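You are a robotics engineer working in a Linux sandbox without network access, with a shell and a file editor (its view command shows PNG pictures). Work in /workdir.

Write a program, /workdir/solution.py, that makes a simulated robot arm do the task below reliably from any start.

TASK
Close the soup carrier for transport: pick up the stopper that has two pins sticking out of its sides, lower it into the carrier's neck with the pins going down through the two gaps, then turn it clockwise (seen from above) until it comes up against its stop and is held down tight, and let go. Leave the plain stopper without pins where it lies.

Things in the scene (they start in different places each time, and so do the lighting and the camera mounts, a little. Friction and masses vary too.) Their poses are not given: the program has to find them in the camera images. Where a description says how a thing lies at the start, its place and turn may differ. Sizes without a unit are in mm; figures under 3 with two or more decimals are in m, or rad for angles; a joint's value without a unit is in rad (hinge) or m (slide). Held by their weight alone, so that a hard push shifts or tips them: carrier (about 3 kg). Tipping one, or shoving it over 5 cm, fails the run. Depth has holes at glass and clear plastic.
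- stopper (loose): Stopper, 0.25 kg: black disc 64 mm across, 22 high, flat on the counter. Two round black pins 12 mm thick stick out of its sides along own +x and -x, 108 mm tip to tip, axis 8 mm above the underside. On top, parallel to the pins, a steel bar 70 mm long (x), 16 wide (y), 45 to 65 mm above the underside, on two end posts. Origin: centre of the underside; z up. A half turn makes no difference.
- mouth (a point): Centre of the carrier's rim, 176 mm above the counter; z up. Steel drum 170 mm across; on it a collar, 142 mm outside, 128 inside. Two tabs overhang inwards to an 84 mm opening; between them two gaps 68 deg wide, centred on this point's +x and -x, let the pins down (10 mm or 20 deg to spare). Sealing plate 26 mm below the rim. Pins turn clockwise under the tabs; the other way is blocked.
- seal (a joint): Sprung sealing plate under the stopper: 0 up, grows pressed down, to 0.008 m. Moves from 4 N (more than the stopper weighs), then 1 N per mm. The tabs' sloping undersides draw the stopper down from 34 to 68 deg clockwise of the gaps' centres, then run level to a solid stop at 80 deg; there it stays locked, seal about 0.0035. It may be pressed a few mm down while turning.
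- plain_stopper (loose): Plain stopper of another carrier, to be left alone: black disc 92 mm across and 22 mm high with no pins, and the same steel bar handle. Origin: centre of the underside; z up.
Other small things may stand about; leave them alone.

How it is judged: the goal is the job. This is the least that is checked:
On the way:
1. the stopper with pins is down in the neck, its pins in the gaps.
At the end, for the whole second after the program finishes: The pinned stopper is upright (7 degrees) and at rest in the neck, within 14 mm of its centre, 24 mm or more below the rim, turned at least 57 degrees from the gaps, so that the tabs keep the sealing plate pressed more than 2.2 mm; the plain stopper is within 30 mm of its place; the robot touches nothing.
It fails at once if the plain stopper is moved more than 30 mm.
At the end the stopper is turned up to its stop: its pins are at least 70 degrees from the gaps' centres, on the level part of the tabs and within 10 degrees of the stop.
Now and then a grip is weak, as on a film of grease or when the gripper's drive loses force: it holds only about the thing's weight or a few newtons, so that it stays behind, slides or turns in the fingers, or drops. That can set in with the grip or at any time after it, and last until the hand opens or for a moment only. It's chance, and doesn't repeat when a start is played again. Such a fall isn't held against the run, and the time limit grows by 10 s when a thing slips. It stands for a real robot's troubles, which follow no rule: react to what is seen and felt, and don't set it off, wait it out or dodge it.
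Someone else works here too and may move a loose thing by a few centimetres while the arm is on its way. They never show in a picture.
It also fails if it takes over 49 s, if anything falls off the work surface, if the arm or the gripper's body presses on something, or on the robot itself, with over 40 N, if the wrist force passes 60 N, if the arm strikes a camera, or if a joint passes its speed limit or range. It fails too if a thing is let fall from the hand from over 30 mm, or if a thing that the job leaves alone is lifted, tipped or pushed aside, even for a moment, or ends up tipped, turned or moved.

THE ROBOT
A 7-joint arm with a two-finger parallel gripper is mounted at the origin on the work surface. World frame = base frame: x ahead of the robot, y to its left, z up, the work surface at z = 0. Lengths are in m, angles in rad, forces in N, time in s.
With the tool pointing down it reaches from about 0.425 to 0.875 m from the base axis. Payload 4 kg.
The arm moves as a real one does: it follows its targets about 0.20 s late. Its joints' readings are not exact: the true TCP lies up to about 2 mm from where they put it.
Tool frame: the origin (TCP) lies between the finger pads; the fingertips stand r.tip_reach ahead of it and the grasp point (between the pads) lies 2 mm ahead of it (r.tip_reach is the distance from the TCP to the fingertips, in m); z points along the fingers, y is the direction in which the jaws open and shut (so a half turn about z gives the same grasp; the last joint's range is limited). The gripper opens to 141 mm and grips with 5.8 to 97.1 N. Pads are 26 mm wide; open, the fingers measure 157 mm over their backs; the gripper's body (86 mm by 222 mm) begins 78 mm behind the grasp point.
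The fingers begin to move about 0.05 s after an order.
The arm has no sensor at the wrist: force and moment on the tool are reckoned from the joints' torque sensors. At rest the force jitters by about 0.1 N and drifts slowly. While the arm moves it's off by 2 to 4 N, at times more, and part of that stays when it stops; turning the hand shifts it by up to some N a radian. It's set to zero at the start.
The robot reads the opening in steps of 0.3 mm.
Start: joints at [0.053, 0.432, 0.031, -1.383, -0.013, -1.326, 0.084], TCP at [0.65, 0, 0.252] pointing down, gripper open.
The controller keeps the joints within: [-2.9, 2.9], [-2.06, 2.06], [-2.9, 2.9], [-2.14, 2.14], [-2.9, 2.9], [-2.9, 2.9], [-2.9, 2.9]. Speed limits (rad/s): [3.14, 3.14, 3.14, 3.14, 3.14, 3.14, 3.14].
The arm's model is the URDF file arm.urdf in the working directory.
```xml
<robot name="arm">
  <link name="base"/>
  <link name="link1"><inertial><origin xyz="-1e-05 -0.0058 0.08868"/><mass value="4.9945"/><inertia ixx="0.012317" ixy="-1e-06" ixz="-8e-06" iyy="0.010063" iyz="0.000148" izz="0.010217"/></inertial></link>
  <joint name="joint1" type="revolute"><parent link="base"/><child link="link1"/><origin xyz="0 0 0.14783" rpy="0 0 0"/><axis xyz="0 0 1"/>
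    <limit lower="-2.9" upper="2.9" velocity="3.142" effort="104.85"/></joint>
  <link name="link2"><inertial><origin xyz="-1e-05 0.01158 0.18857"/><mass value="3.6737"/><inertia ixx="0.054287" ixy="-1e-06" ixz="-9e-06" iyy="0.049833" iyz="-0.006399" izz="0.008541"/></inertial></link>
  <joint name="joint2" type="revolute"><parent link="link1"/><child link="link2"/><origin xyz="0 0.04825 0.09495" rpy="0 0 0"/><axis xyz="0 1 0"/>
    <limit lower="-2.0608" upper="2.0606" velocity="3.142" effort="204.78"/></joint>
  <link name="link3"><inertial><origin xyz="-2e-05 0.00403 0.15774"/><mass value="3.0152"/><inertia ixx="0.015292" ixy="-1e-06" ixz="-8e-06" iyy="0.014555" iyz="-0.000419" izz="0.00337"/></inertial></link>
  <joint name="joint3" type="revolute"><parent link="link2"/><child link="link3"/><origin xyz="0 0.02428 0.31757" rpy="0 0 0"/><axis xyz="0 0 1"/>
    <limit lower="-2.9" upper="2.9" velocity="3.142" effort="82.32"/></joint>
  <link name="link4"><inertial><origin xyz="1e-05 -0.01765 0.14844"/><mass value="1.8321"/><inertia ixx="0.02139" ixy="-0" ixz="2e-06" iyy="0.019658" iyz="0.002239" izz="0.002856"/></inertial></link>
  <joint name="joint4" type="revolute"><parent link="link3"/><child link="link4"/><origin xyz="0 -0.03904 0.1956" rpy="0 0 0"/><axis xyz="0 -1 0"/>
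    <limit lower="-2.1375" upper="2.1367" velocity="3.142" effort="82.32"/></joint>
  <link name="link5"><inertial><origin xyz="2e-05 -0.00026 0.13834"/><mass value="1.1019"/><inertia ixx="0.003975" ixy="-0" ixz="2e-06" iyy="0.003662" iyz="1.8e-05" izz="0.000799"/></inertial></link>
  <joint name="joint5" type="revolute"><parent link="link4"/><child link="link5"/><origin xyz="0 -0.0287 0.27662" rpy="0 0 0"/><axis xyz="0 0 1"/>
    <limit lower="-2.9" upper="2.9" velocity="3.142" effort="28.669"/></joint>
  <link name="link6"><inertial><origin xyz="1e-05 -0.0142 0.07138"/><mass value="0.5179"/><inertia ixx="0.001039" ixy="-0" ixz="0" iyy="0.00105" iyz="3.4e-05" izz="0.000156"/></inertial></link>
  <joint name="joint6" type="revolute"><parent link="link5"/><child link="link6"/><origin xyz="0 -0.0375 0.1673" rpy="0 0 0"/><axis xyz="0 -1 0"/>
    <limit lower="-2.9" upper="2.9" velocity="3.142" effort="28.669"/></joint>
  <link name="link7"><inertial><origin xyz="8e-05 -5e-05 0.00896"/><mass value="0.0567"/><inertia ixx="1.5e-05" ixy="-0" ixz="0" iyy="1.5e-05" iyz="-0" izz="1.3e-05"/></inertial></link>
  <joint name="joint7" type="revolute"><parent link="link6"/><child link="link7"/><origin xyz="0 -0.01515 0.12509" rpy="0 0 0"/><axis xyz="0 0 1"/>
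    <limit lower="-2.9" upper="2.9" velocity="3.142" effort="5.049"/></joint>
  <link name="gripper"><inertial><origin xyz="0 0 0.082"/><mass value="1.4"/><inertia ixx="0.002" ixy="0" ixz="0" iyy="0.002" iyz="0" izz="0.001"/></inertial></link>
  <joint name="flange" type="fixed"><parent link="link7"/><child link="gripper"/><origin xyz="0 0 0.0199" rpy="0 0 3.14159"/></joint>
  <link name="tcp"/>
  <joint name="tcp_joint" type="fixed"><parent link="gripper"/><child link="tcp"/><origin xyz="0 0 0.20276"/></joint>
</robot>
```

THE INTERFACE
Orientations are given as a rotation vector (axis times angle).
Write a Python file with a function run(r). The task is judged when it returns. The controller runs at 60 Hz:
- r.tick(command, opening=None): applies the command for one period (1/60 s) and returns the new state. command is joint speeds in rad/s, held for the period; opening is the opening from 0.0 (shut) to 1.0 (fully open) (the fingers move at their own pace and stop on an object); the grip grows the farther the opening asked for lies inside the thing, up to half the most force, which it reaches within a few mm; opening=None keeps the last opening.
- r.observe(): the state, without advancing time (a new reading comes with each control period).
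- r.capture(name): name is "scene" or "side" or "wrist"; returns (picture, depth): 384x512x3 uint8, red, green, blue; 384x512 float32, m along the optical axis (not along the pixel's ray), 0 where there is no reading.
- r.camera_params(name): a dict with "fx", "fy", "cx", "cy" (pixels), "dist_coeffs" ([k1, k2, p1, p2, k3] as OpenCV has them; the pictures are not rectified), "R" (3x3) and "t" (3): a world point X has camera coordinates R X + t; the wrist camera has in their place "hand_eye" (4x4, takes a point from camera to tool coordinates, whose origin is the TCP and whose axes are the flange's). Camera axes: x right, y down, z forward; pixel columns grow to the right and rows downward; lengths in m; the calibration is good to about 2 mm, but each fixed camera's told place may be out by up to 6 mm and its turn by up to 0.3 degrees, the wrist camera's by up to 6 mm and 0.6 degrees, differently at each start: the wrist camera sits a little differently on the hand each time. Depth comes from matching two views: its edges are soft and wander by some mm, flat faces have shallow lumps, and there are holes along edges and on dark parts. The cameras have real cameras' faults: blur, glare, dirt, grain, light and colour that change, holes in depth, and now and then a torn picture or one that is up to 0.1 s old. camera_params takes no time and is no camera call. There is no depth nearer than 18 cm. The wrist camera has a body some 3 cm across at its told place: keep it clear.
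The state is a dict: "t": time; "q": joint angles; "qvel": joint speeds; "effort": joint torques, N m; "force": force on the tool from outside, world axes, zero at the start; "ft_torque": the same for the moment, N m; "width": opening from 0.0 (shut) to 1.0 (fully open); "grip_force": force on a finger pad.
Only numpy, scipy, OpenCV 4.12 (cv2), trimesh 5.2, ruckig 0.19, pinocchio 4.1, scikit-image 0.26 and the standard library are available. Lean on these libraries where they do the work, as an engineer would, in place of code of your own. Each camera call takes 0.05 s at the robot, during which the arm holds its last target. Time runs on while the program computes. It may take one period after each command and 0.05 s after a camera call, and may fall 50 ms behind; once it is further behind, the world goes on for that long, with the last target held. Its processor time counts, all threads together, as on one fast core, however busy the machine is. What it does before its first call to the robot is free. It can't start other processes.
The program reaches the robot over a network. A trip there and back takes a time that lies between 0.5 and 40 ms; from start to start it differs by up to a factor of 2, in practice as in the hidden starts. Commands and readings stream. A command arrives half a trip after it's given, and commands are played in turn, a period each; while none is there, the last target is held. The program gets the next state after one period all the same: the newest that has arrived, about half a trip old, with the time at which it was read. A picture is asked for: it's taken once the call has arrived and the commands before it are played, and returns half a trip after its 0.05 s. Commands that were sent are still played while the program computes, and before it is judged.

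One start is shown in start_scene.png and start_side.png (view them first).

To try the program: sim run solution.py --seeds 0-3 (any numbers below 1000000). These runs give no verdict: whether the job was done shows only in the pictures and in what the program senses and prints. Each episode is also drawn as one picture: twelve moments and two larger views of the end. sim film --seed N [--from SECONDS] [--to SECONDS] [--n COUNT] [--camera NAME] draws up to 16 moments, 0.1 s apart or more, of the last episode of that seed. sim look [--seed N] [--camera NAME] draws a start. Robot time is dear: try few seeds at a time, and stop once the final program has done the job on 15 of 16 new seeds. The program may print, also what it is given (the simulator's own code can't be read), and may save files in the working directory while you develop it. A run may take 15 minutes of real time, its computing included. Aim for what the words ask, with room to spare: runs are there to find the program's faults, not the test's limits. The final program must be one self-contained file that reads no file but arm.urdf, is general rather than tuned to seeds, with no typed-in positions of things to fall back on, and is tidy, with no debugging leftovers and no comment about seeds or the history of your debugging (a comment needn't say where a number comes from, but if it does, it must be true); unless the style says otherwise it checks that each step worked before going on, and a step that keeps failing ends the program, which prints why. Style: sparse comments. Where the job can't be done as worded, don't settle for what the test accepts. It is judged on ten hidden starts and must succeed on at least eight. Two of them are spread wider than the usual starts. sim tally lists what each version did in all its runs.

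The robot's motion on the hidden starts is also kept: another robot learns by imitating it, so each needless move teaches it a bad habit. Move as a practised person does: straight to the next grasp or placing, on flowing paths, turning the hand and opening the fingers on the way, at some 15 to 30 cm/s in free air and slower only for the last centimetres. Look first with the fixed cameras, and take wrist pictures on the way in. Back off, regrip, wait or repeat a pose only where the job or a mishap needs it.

View /workdir/start_scene.png

View /workdir/start_side.png

```bash
cd /workdir; ls -la; sim --help; sim run --help; sim look --help; sim film --help; nproc; python -V
```

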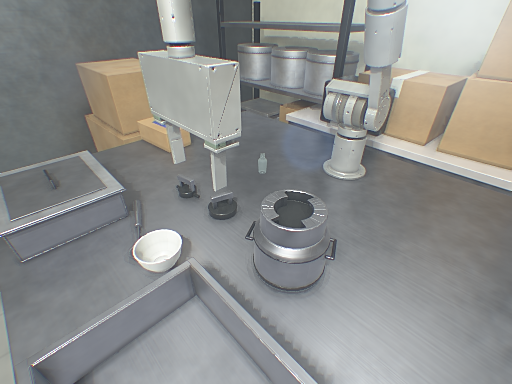

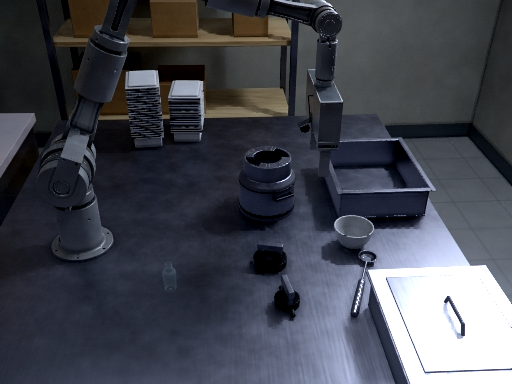

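```text
total 492
drwxr-xr-x  3 agent agent   4096 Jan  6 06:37 .
drwxr-xr-x 23 root  root    4096 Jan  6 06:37 ..
-rw-r--r--  1 agent agent   3473 Jan  1  1970 arm.urdf
drwxr-xr-x  2 agent agent   4096 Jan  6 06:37 pics
-rw-r--r--  1 agent agent 234382 Jan  1  1970 start_scene.png
-rw-r--r--  1 agent agent 245925 Jan  1  1970 start_side.png
usage: sim [-h] {run,look,film,tally} ...

positional arguments:
  {run,look,film,tally}

options:
  -h, --help            show this help message and exit
usage: sim run [-h] [--seeds SEEDS] [--film] program

positional arguments:
  program

options:
  -h, --help     show this help message and exit
  --seeds SEEDS
  --film
usage: sim look [-h] [--seed SEED] [--camera CAMERA]

options:
  -h, --help       show this help message and exit
  --seed SEED
  --camera CAMERA
usage: sim film [-h] [--seed SEED] [--from START] [--to STOP] [--n N]
                [--camera CAMERA]

options:
  -h, --help       show this help message and exit
  --seed SEED
  --from START
  --to STOP
  --n N
  --camera CAMERA
4
Python 3.13.15
```

```bash
cd /workdir; for s in 0 1 2 3 4 5; do sim look --seed $s; done; sim look --seed 0 --camera wrist; ls pics; sim tally
```

```text
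picture: /workdir/pics/look_1.png
picture: /workdir/pics/look_2.png
picture: /workdir/pics/look_3.png
picture: /workdir/pics/look_4.png
picture: /workdir/pics/look_5.png
picture: /workdir/pics/look_6.png
picture: /workdir/pics/look_7.png
look_1.png
look_2.png
look_3.png
look_4.png
look_5.png
look_6.png
look_7.png
no runs yet
```

```bash
cd /workdir; python -c "
import cv2,numpy as np
im=[cv2.imread(f'pics/look_{i}.png') for i in range(1,8)]
print([i.shape for i in im])
"
```

View /workdir/pics/look_1.png

View /workdir/pics/look_7.png

```text
[(384, 512, 3), (384, 512, 3), (384, 512, 3), (384, 512, 3), (384, 512, 3), (384, 512, 3), (384, 512, 3)]
```

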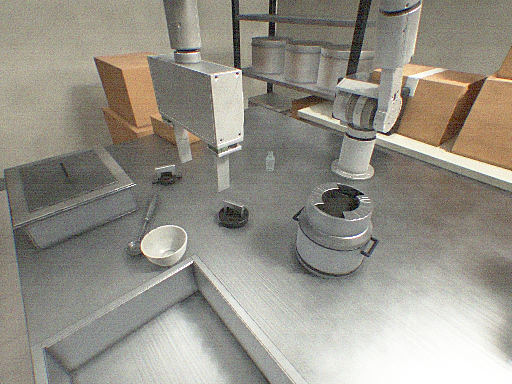

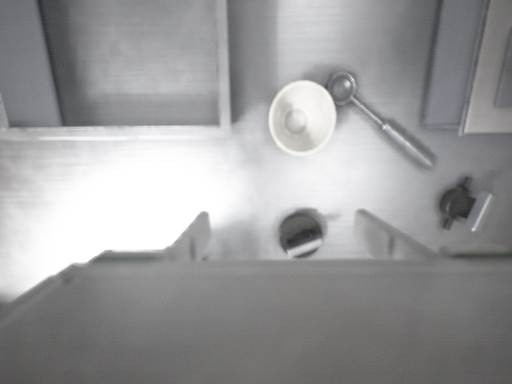

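```bash
cd /workdir; mkdir -p dev data; cat > dev/grab.py <<'E'
import pickle, time, numpy as np, os, glob
def run(r):
    d={'s':r.observe(),'tip':r.tip_reach}
    for n in ('scene','side','wrist'):
        d[n+'_p']=r.camera_params(n)
        d[n]=[r.capture(n) for _ in range(2)]
    d['t']=r.observe()['t']
    k=len(glob.glob('/workdir/data/g*.pkl'))
    pickle.dump(d,open(f'/workdir/data/g{int(time.time()*1000)%10**8}.pkl','wb'))
    np.set_printoptions(precision=4,suppress=True)
    print(d['t'],d['tip'],d['s'],d['scene_p'],d['side_p'],d['wrist_p'])
E
time sim run dev/grab.py --seeds 0-7 > out.txt; head -50 out.txt; ls -l data
```

```text
seed 0: ran (1.6 s)
  peaks (forces smoothed over 0.04 s; joint_speed as a share of its limit): {'wrist_N': 0.01, 'joint_speed': 0.0}
  printed:
    0.3 0.014 {'t': 0.0, 'q': array([ 0.0509,  0.4325,  0.0342, -1.3834, -0.0132, -1.3275,  0.0855]), 'qvel': array([-0.0006, -0.0005, -0.0006,  0.0011, -0.0002,  0.0007, -0.    ]), 'effort': array([ -0.2862, -44.0182,  -1.8551,  18.8325,  -1.6031,  -0.0903,
             0.0471]), 'force': array([0., 0., 0.]), 'ft_torque': array([-0.0034, -0.0022, -0.0051]), 'grip_force': 0.0, 'width': 1.000533731853117} {'fx': 263.04, 'fy': 263.04, 'cx': 255.5, 'cy': 191.5, 'dist_coeffs': array([-0.0076,  0.0103,  0.    ,  0.    ,  0.    ]), 'R': array([[-0.7584,  0.6517,  0.0084],
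           [ 0.3747,  0.4466, -0.8125],
           [-0.5333, -0.613 , -0.5829]]), 't': array([ 0.3771, -0.0829,  1.0453])} {'fx': 565.84, 'fy': 565.84, 'cx': 263.1, 'cy': 198.62, 'dist_coeffs': array([0.0956, 0.    , 0.    , 0.    , 0.    ]), 'R': array([[ 0.9966, -0.0815,  0.0079],
           [-0.0365, -0.5285, -0.8482],
           [ 0.0733,  0.845 , -0.5297]]), 't': array([-0.5025,  0.1101,  1.6076])} {'fx': 214.33599999999998, 'fy': 229.696, 'cx': 255.59599999999998, 'cy': 189.99599999999998, 'dist_coeffs': array([0., 0., 0., 0., 0.]), 'hand_eye': array([[-0.0002, -0.9706, -0.2409,  0.0763],
           [ 1.    ,  0.0002, -0.0016, -0.0242],
           [ 0.0016, -0.2409,  0.9706, -0.1821],
           [ 0.    ,  0.    ,  0.    ,  1.    ]])}
seed 1: ran (1.6 s)
  peaks (forces smoothed over 0.04 s; joint_speed as a share of its limit): {'wrist_N': 0.01, 'joint_speed': 0.0}
  printed:
    0.3 0.014 {'t': 0.0, 'q': array([ 0.0509,  0.4325,  0.0342, -1.3834, -0.0132, -1.3275,  0.0855]), 'qvel': array([-0.0006, -0.0003,  0.0007,  0.0017, -0.0001,  0.0002,  0.0002]), 'effort': array([ -0.2807, -43.977 ,  -1.8353,  18.8816,  -1.5664,  -0.0744,
             0.0465]), 'force': array([0., 0., 0.]), 'ft_torque': array([ 0.005 , -0.0115,  0.0034]), 'grip_force': 0.0, 'width': 1.000533731853117} {'fx': 263.04, 'fy': 263.04, 'cx': 255.5, 'cy': 191.5, 'dist_coeffs': array([-0.0076,  0.0103,  0.    ,  0.    ,  0.    ]), 'R': array([[-0.7317,  0.6816,  0.0066],
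           [ 0.382 ,  0.418 , -0.8242],
           [-0.5646, -0.6006, -0.5662]]), 't': array([ 0.3587, -0.0943,  1.0253])} {'fx': 565.84, 'fy': 565.84, 'cx': 263.1, 'cy': 198.62, 'dist_coeffs': array([0.0956, 0.    , 0.    , 0.    , 0.    ]), 'R': array([[ 0.9946, -0.1012, -0.0236],
           [-0.0744, -0.5342, -0.8421],
           [ 0.0726,  0.8393, -0.5389]]), 't': array([-0.496 ,  0.131 ,  1.6046])} {'fx': 214.33599999999998, 'fy': 229.696, 'cx': 255.59599999999998, 'cy': 189.99599999999998, 'dist_coeffs': array([0., 0., 0., 0., 0.]), 'hand_eye': array([[-0.0002, -0.9706, -0.2409,  0.0763],
           [ 1.    ,  0.0002, -0.0016, -0.0242],
           [ 0.0016, -0.2409,  0.9706, -0.1821],
           [ 0.    ,  0.    ,  0.    ,  1.    ]])}
seed 2: ran (1.6 s)
  peaks (forces smoothed over 0.04 s; joint_speed as a share of its limit): {'wrist_N': 0.01, 'joint_speed': 0.0}
  printed:
    0.3 0.014 {'t': 0.0, 'q': array([ 0.0509,  0.4325,  0.0342, -1.3834, -0.0132, -1.3275,  0.0855]), 'qvel': array([ 0.0004, -0.    ,  0.0004,  0.0006, -0.0002, -0.0001, -0.    ]), 'effort': array([ -0.287 , -44.0148,  -1.8969,  18.8321,  -1.5918,  -0.0875,
             0.0026]), 'force': array([0., 0., 0.]), 'ft_torque': array([ 0.0013,  0.0066, -0.0036]), 'grip_force': 0.0, 'width': 1.000533731853117} {'fx': 263.04, 'fy': 263.04, 'cx': 255.5, 'cy': 191.5, 'dist_coeffs': array([-0.0076,  0.0103,  0.    ,  0.    ,  0.    ]), 'R': array([[-0.7552,  0.6552, -0.0212],
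           [ 0.3825,  0.4141, -0.8259],
           [-0.5323, -0.6319, -0.5634]]), 't': array([ 0.399 , -0.0901,  1.0482])} {'fx': 565.84, 'fy': 565.84, 'cx': 263.1, 'cy': 198.62, 'dist_coeffs': array([0.0956, 0.    , 0.    , 0.    , 0.    ]), 'R': array([[ 0.9957, -0.0913,  0.0123],
           [-0.0403, -0.5516, -0.8332],
           [ 0.0829,  0.8291, -0.5529]]), 't': array([-0.5142,  0.1064,  1.6098])} {'fx': 214.33599999999998, 'fy': 229.696, 'cx': 255.59599999999998, 'cy': 189.99599999999998, 'dist_coeffs': array([0., 0., 0., 0., 0.]), 'hand_eye': array([[-0.0002, -0.9706, -0.2409,  0.0763],
           [ 1.    ,  0.0002, -0.0016, -0.0242],
           [ 0.0016, -0.2409,  0.9706, -0.1821],
           [ 0.    ,  0.    ,  0.    ,  1.    ]])}
seed 3: ran (1.61 s)
  peaks (forces smoothed over 0.04 s; joint_speed as a share of its limit): {'wrist_N': 0.01, 'joint_speed': 0.0}
  printed:
    0.3083 0.014 {'t': 0.0, 'q': array([ 0.0509,  0.4325,  0.0342, -1.3834, -0.0132, -1.3275,  0.0855]), 'qvel': array([ 0.0001,  0.0001, -0.0002,  0.0008, -0.0005, -0.0007, -0.0001]), 'effort': array([ -0.2451, -43.9972,  -1.8754,  18.7944,  -1.5928,  -0.0635,
             0.0551]), 'force': array([0., 0., 0.]), 'ft_torque': array([-0.0033, -0.0046, -0.0071]), 'grip_force': 0.0, 'width': 1.000533731853117} {'fx': 263.04, 'fy': 263.04, 'cx': 255.5, 'cy': 191.5, 'dist_coeffs': array([-0.0076,  0.0103,  0.    ,  0.    ,  0.    ]), 'R': array([[-0.7483,  0.6633, -0.0071],
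           [ 0.3843,  0.4248, -0.8197],
           [-0.5407, -0.6161, -0.5728]]), 't': array([ 0.3916, -0.0918,  1.0445])} {'fx': 565.84, 'fy': 565.84, 'cx': 263.1, 'cy': 198.62, 'dist_coeffs': array([0.0956, 0.    , 0.    , 0.    , 0.    ]), 'R': array([[ 0.996 , -0.0893,  0.0094],
           [-0.0399, -0.5341, -0.8445],
           [ 0.0804,  0.8407, -0.5355]]), 't': array([-0.4917,  0.1129,  1.5865])} {'fx': 214.33599999999998, 'fy': 229.696, 'cx': 255.59599999999998, 'cy': 189.99599999999998, 'dist_coeffs': array([0., 0., 0., 0., 0.]), 'hand_eye': array([[-0.0002, -0.9706, -0.2409,  0.0763],
           [ 1.    ,  0.0002, -0.0016, -0.0242],
           [ 0.0016, -0.2409,  0.9706, -0.1821],
           [ 0.    ,  0.    ,  0.    ,  1.    ]])}
seed 4: ran (1.61 s)
  peaks (forces smoothed over 0.04 s; joint_speed as a share of its limit): {'wrist_N': 0.01, 'joint_speed': 0.0}
total 64544
-rw-r--r-- 1 agent agent 8259741 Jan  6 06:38 g17482641.pkl
-rw-r--r-- 1 agent agent 8259741 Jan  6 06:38 g17482644.pkl
-rw-r--r-- 1 agent agent 8259741 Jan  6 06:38 g17482650.pkl
-rw-r--r-- 1 agent agent 8259741 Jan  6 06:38 g17482721.pkl
-rw-r--r-- 1 agent agent 8259741 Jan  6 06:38 g17485892.pkl
-rw-r--r-- 1 agent agent 8259741 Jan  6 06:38 g17486215.pkl
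-rw-r--r-- 1 agent agent 8259741 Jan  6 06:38 g17486848.pkl
-rw-r--r-- 1 agent agent 8259741 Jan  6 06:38 g17486886.pkl

real	0m7.909s
user	0m0.028s
sys	0m0.000s
```

```bash
cd /workdir; cat > dev/v1.py <<'E'
import pickle,glob,cv2,numpy as np
fs=sorted(glob.glob('data/g*.pkl'))
def cloud(dep,p):
    K=np.array([[p['fx'],0,p['cx']],[0,p['fy'],p['cy']],[0,0,1]])
    u,v=np.meshgrid(np.arange(512.),np.arange(384.))
    n=cv2.undistortPoints(np.stack([u,v],-1).reshape(-1,1,2),K,p['dist_coeffs']).reshape(384,512,2)
    X=np.dstack([n,np.ones((384,512))])*dep[...,None]
    return (X-p['t'])@p['R']
for cam,(x0,x1,y0,y1) in (('scene',(120,420,130,320)),('side',(180,400,120,370))):
  rows=[]
  for f in fs:
    d=pickle.load(open(f,'rb'))
    im,dep=d[cam][0]
    P=cloud(dep,d[cam+'_p'])
    h=cv2.applyColorMap(np.clip((P[...,2]+.02)/.22*255,0,255).astype(np.uint8),cv2.COLORMAP_TURBO);h[dep==0]=0
    rows.append(cv2.resize(np.hstack([im[y0:y1,x0:x1,::-1],h[y0:y1,x0:x1]]),None,fx=1.6,fy=1.6,interpolation=cv2.INTER_CUBIC))
  cv2.imwrite(f'pics/v_{cam}.png',np.vstack([np.hstack(rows[i:i+2]) for i in range(0,8,2)]))
E
python dev/v1.py
```

View /workdir/pics/v_scene.png

View /workdir/pics/v_side.png

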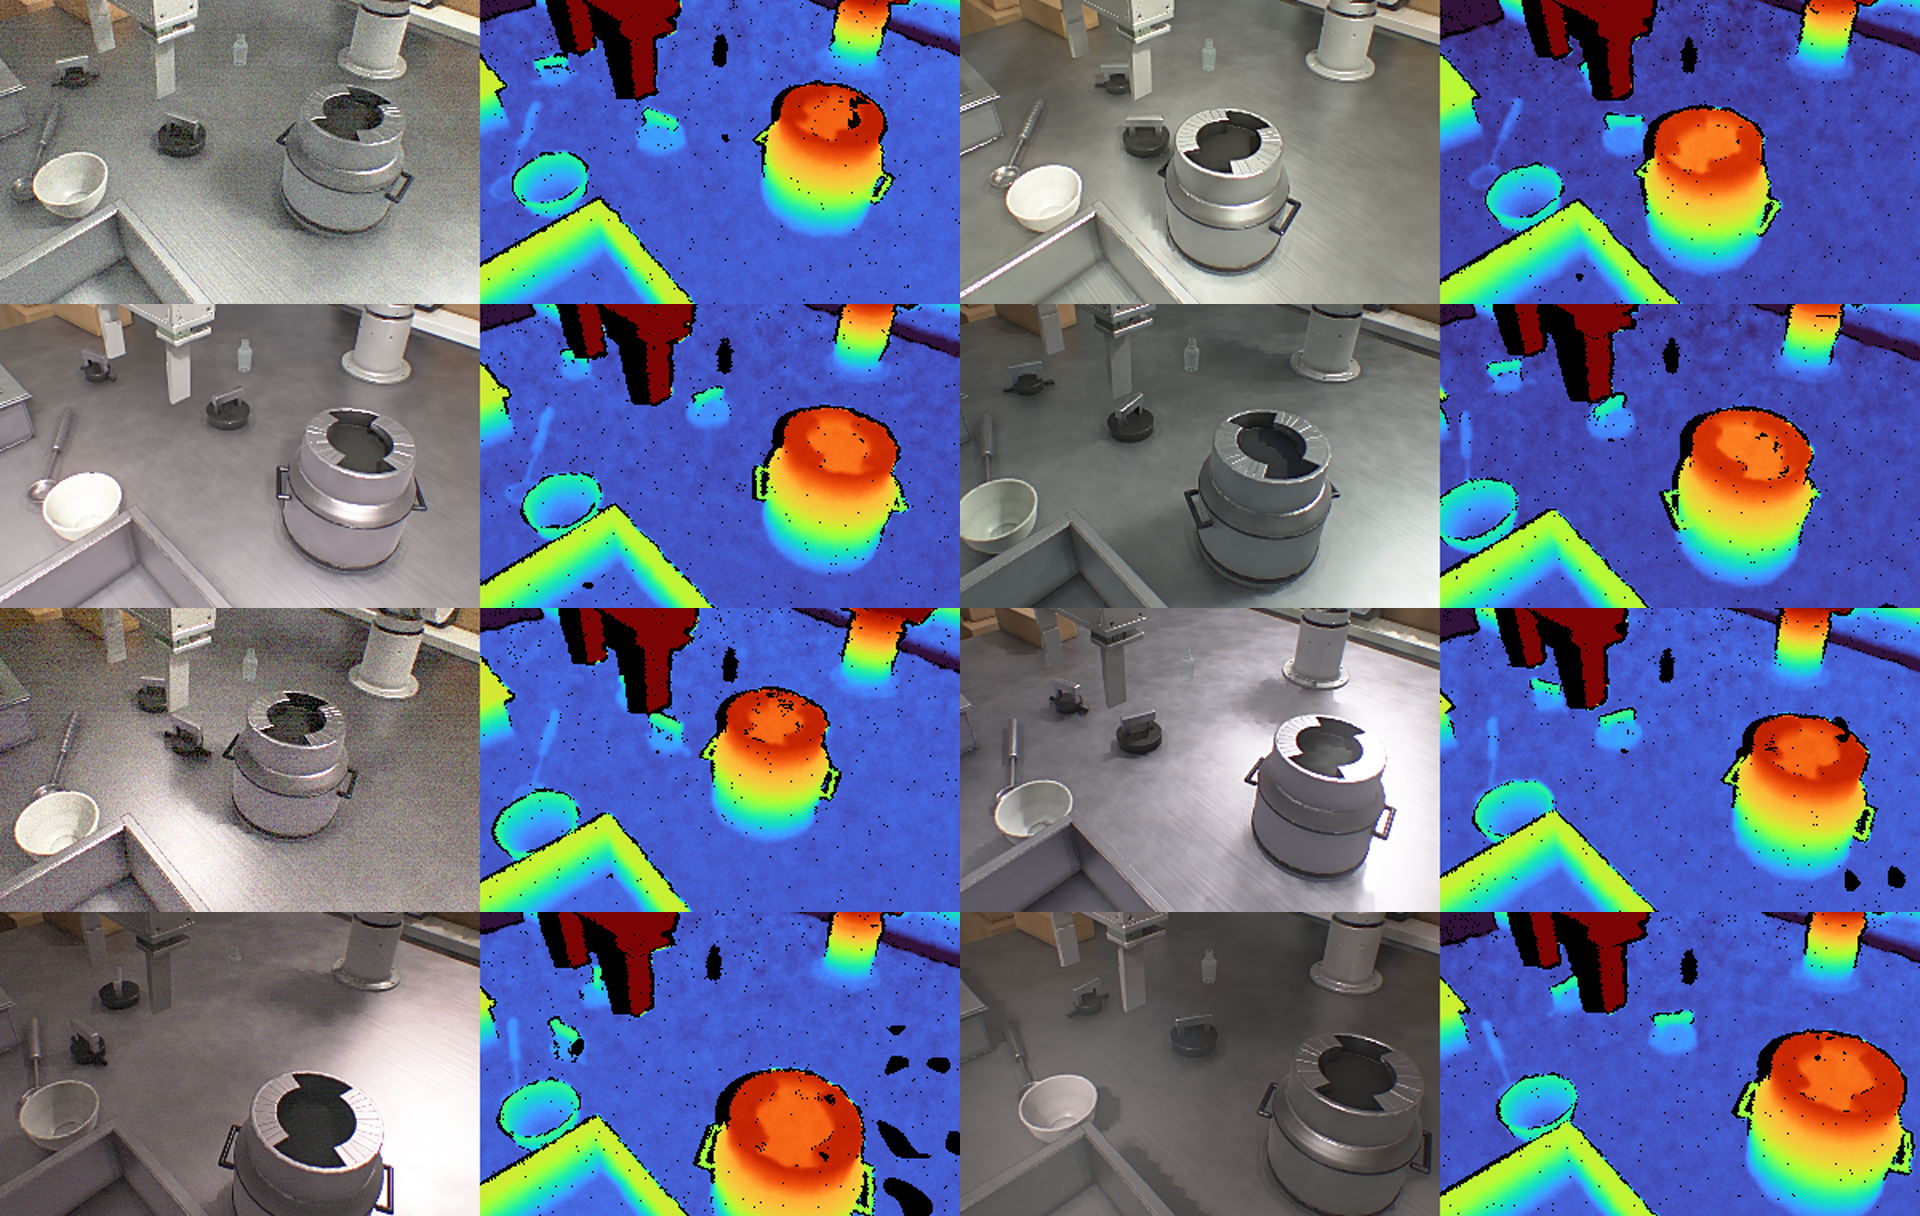

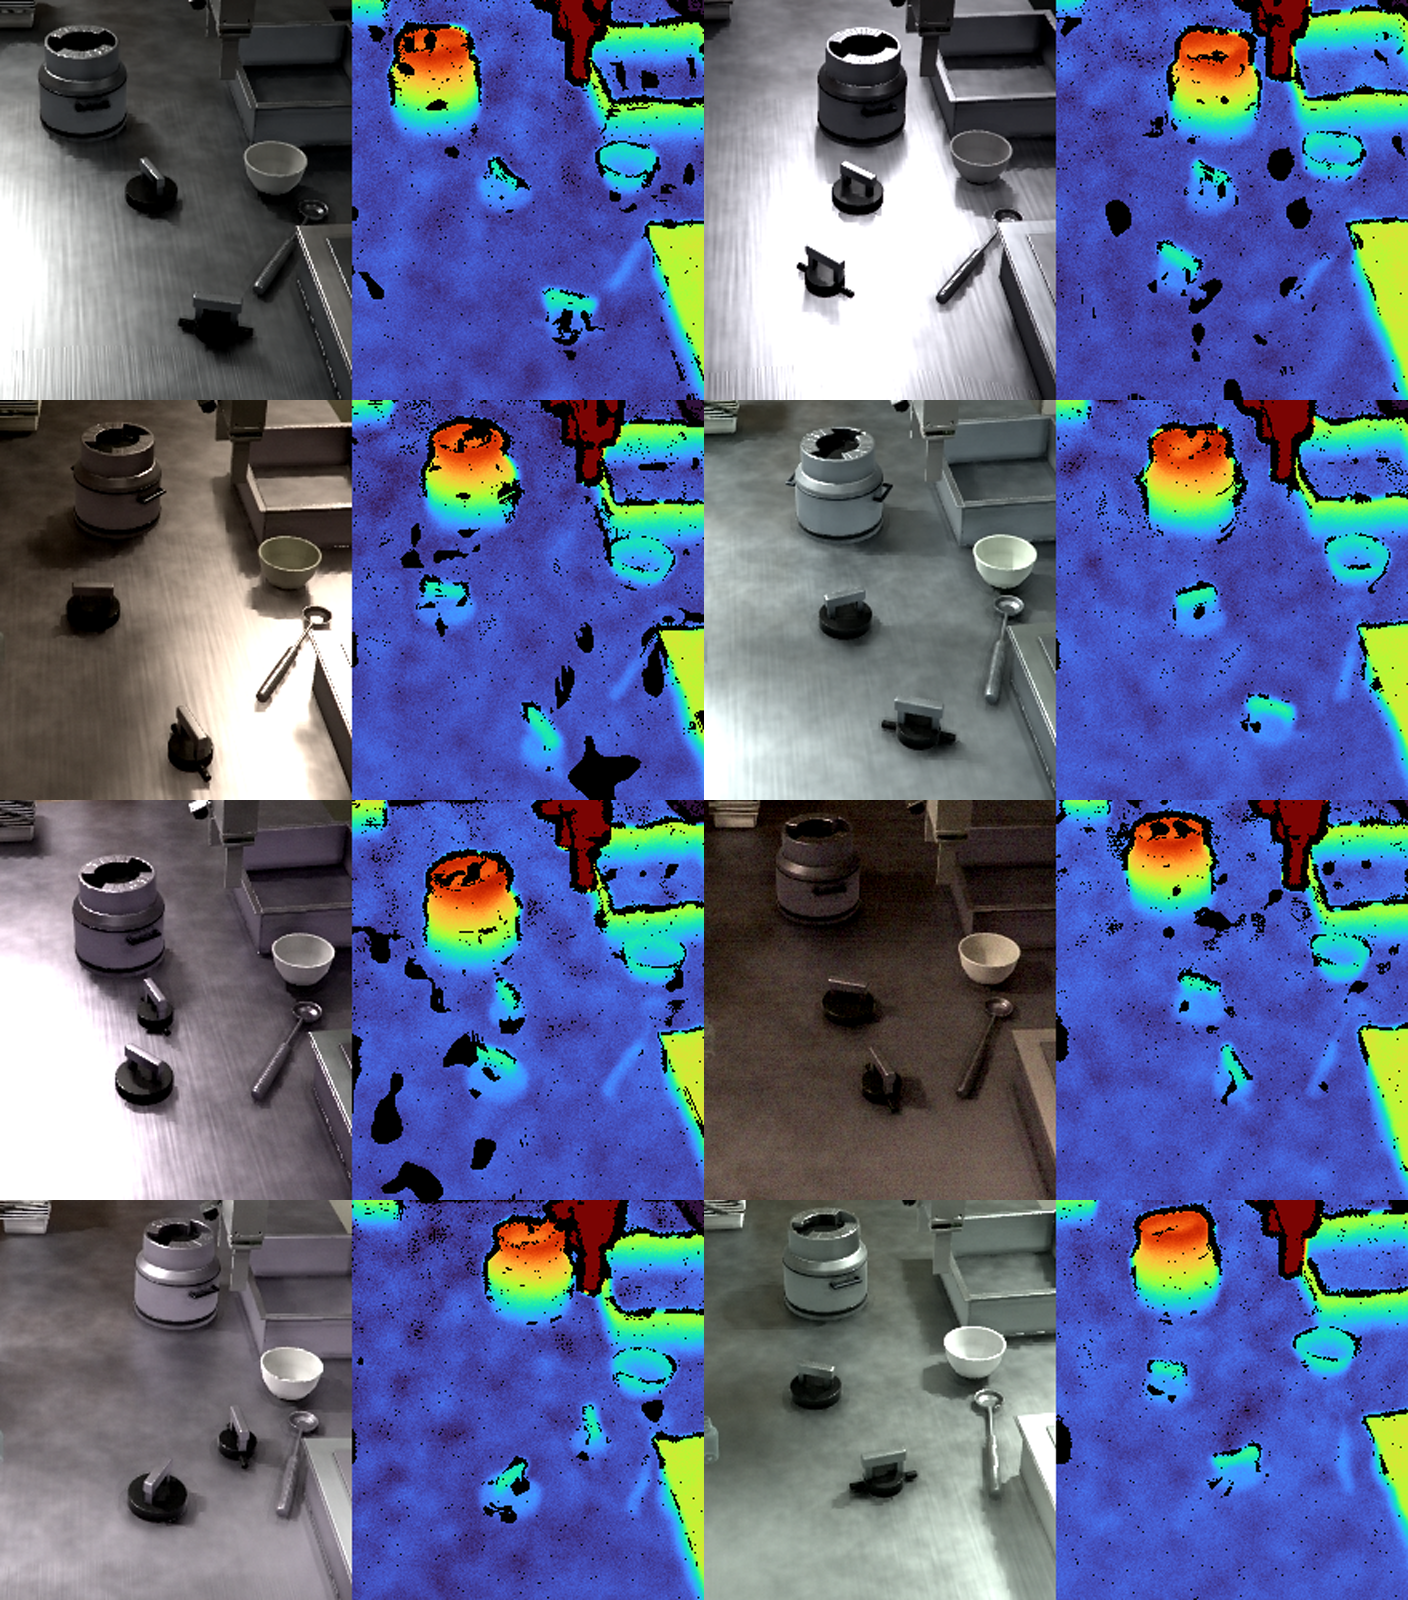

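```bash
cd /workdir; cat > dev/v2.py <<'E'
import pickle,glob,cv2,numpy as np, pinocchio as pin
np.set_printoptions(precision=4,suppress=True)
m=pin.buildModelFromUrdf('arm.urdf');D=m.createData();fid=m.getFrameId('tcp')
fs=sorted(glob.glob('data/g*.pkl'))
rows=[]
for f in fs:
    d=pickle.load(open(f,'rb'))
    pin.framesForwardKinematics(m,D,d['s']['q']);T=D.oMf[fid].homogeneous
    p=d['wrist_p'];C=T@p['hand_eye']
    im,dep=d['wrist'][0]
    u,v=np.meshgrid(np.arange(512.),np.arange(384.))
    X=np.dstack([(u-p['cx'])/p['fx'],(v-p['cy'])/p['fy'],np.ones_like(u)])*dep[...,None]
    P=X@C[:3,:3].T+C[:3,3]
    h=cv2.applyColorMap(np.clip((P[...,2]+.02)/.12*255,0,255).astype(np.uint8),cv2.COLORMAP_TURBO);h[dep==0]=0
    rows.append(np.hstack([im[:,:,::-1],h]))
    print(p['hand_eye'][:3].ravel(),[(-d[c+'_p']['R'].T@d[c+'_p']['t']) for c in('scene','side')])
print(T,C)
cv2.imwrite(f'pics/v_w.png',np.vstack([np.hstack(rows[i:i+2]) for i in range(0,8,2)]))
E
python dev/v2.py
```

View /workdir/pics/v_w.png

```text
[-0.0002 -0.9706 -0.2409  0.0763  1.      0.0002 -0.0016 -0.0242  0.0016
 -0.2409  0.9706 -0.1821] [array([0.8745, 0.4321, 0.5388]), array([ 0.387 , -1.3413,  0.9488])]
[-0.0002 -0.9706 -0.2409  0.0763  1.      0.0002 -0.0016 -0.0242  0.0016
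 -0.2409  0.9706 -0.1821] [array([0.8938, 0.4382, 0.5246]), array([ 0.3829, -1.323 ,  0.985 ])]
[-0.0002 -0.9706 -0.2409  0.0763  1.      0.0002 -0.0016 -0.0242  0.0016
 -0.2409  0.9706 -0.1821] [array([0.8931, 0.4228, 0.5258]), array([ 0.3666, -1.3174,  0.9495])]
[-0.0002 -0.9706 -0.2409  0.0763  1.      0.0002 -0.0016 -0.0242  0.0016
 -0.2409  0.9706 -0.1821] [array([0.8773, 0.4107, 0.5004]), array([ 0.3866, -1.3269,  0.9633])]
[-0.0002 -0.9706 -0.2409  0.0763  1.      0.0002 -0.0016 -0.0242  0.0016
 -0.2409  0.9706 -0.1821] [array([0.8808, 0.4199, 0.5247]), array([ 0.3696, -1.3303,  0.9687])]
[-0.0002 -0.9706 -0.2409  0.0763  1.      0.0002 -0.0016 -0.0242  0.0016
 -0.2409  0.9706 -0.1821] [array([0.8906, 0.4479, 0.5255]), array([ 0.4022, -1.3541,  0.9778])]
[-0.0002 -0.9706 -0.2409  0.0763  1.      0.0002 -0.0016 -0.0242  0.0016
 -0.2409  0.9706 -0.1821] [array([0.8762, 0.4263, 0.5313]), array([ 0.3872, -1.3407,  0.9621])]
[-0.0002 -0.9706 -0.2409  0.0763  1.      0.0002 -0.0016 -0.0242  0.0016
 -0.2409  0.9706 -0.1821] [array([0.8688, 0.4149, 0.4998]), array([ 0.3686, -1.3455,  0.9693])]
[[ 1.     -0.0004 -0.0017  0.6497]
 [-0.0004 -1.      0.0014  0.0007]
 [-0.0017 -0.0014 -1.      0.2523]
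 [ 0.      0.      0.      1.    ]] [[-0.0006 -0.9701 -0.2426  0.7263]
 [-1.     -0.0002  0.003   0.0246]
 [-0.0029  0.2426 -0.9701  0.4343]
 [ 0.      0.      0.      1.    ]]
```

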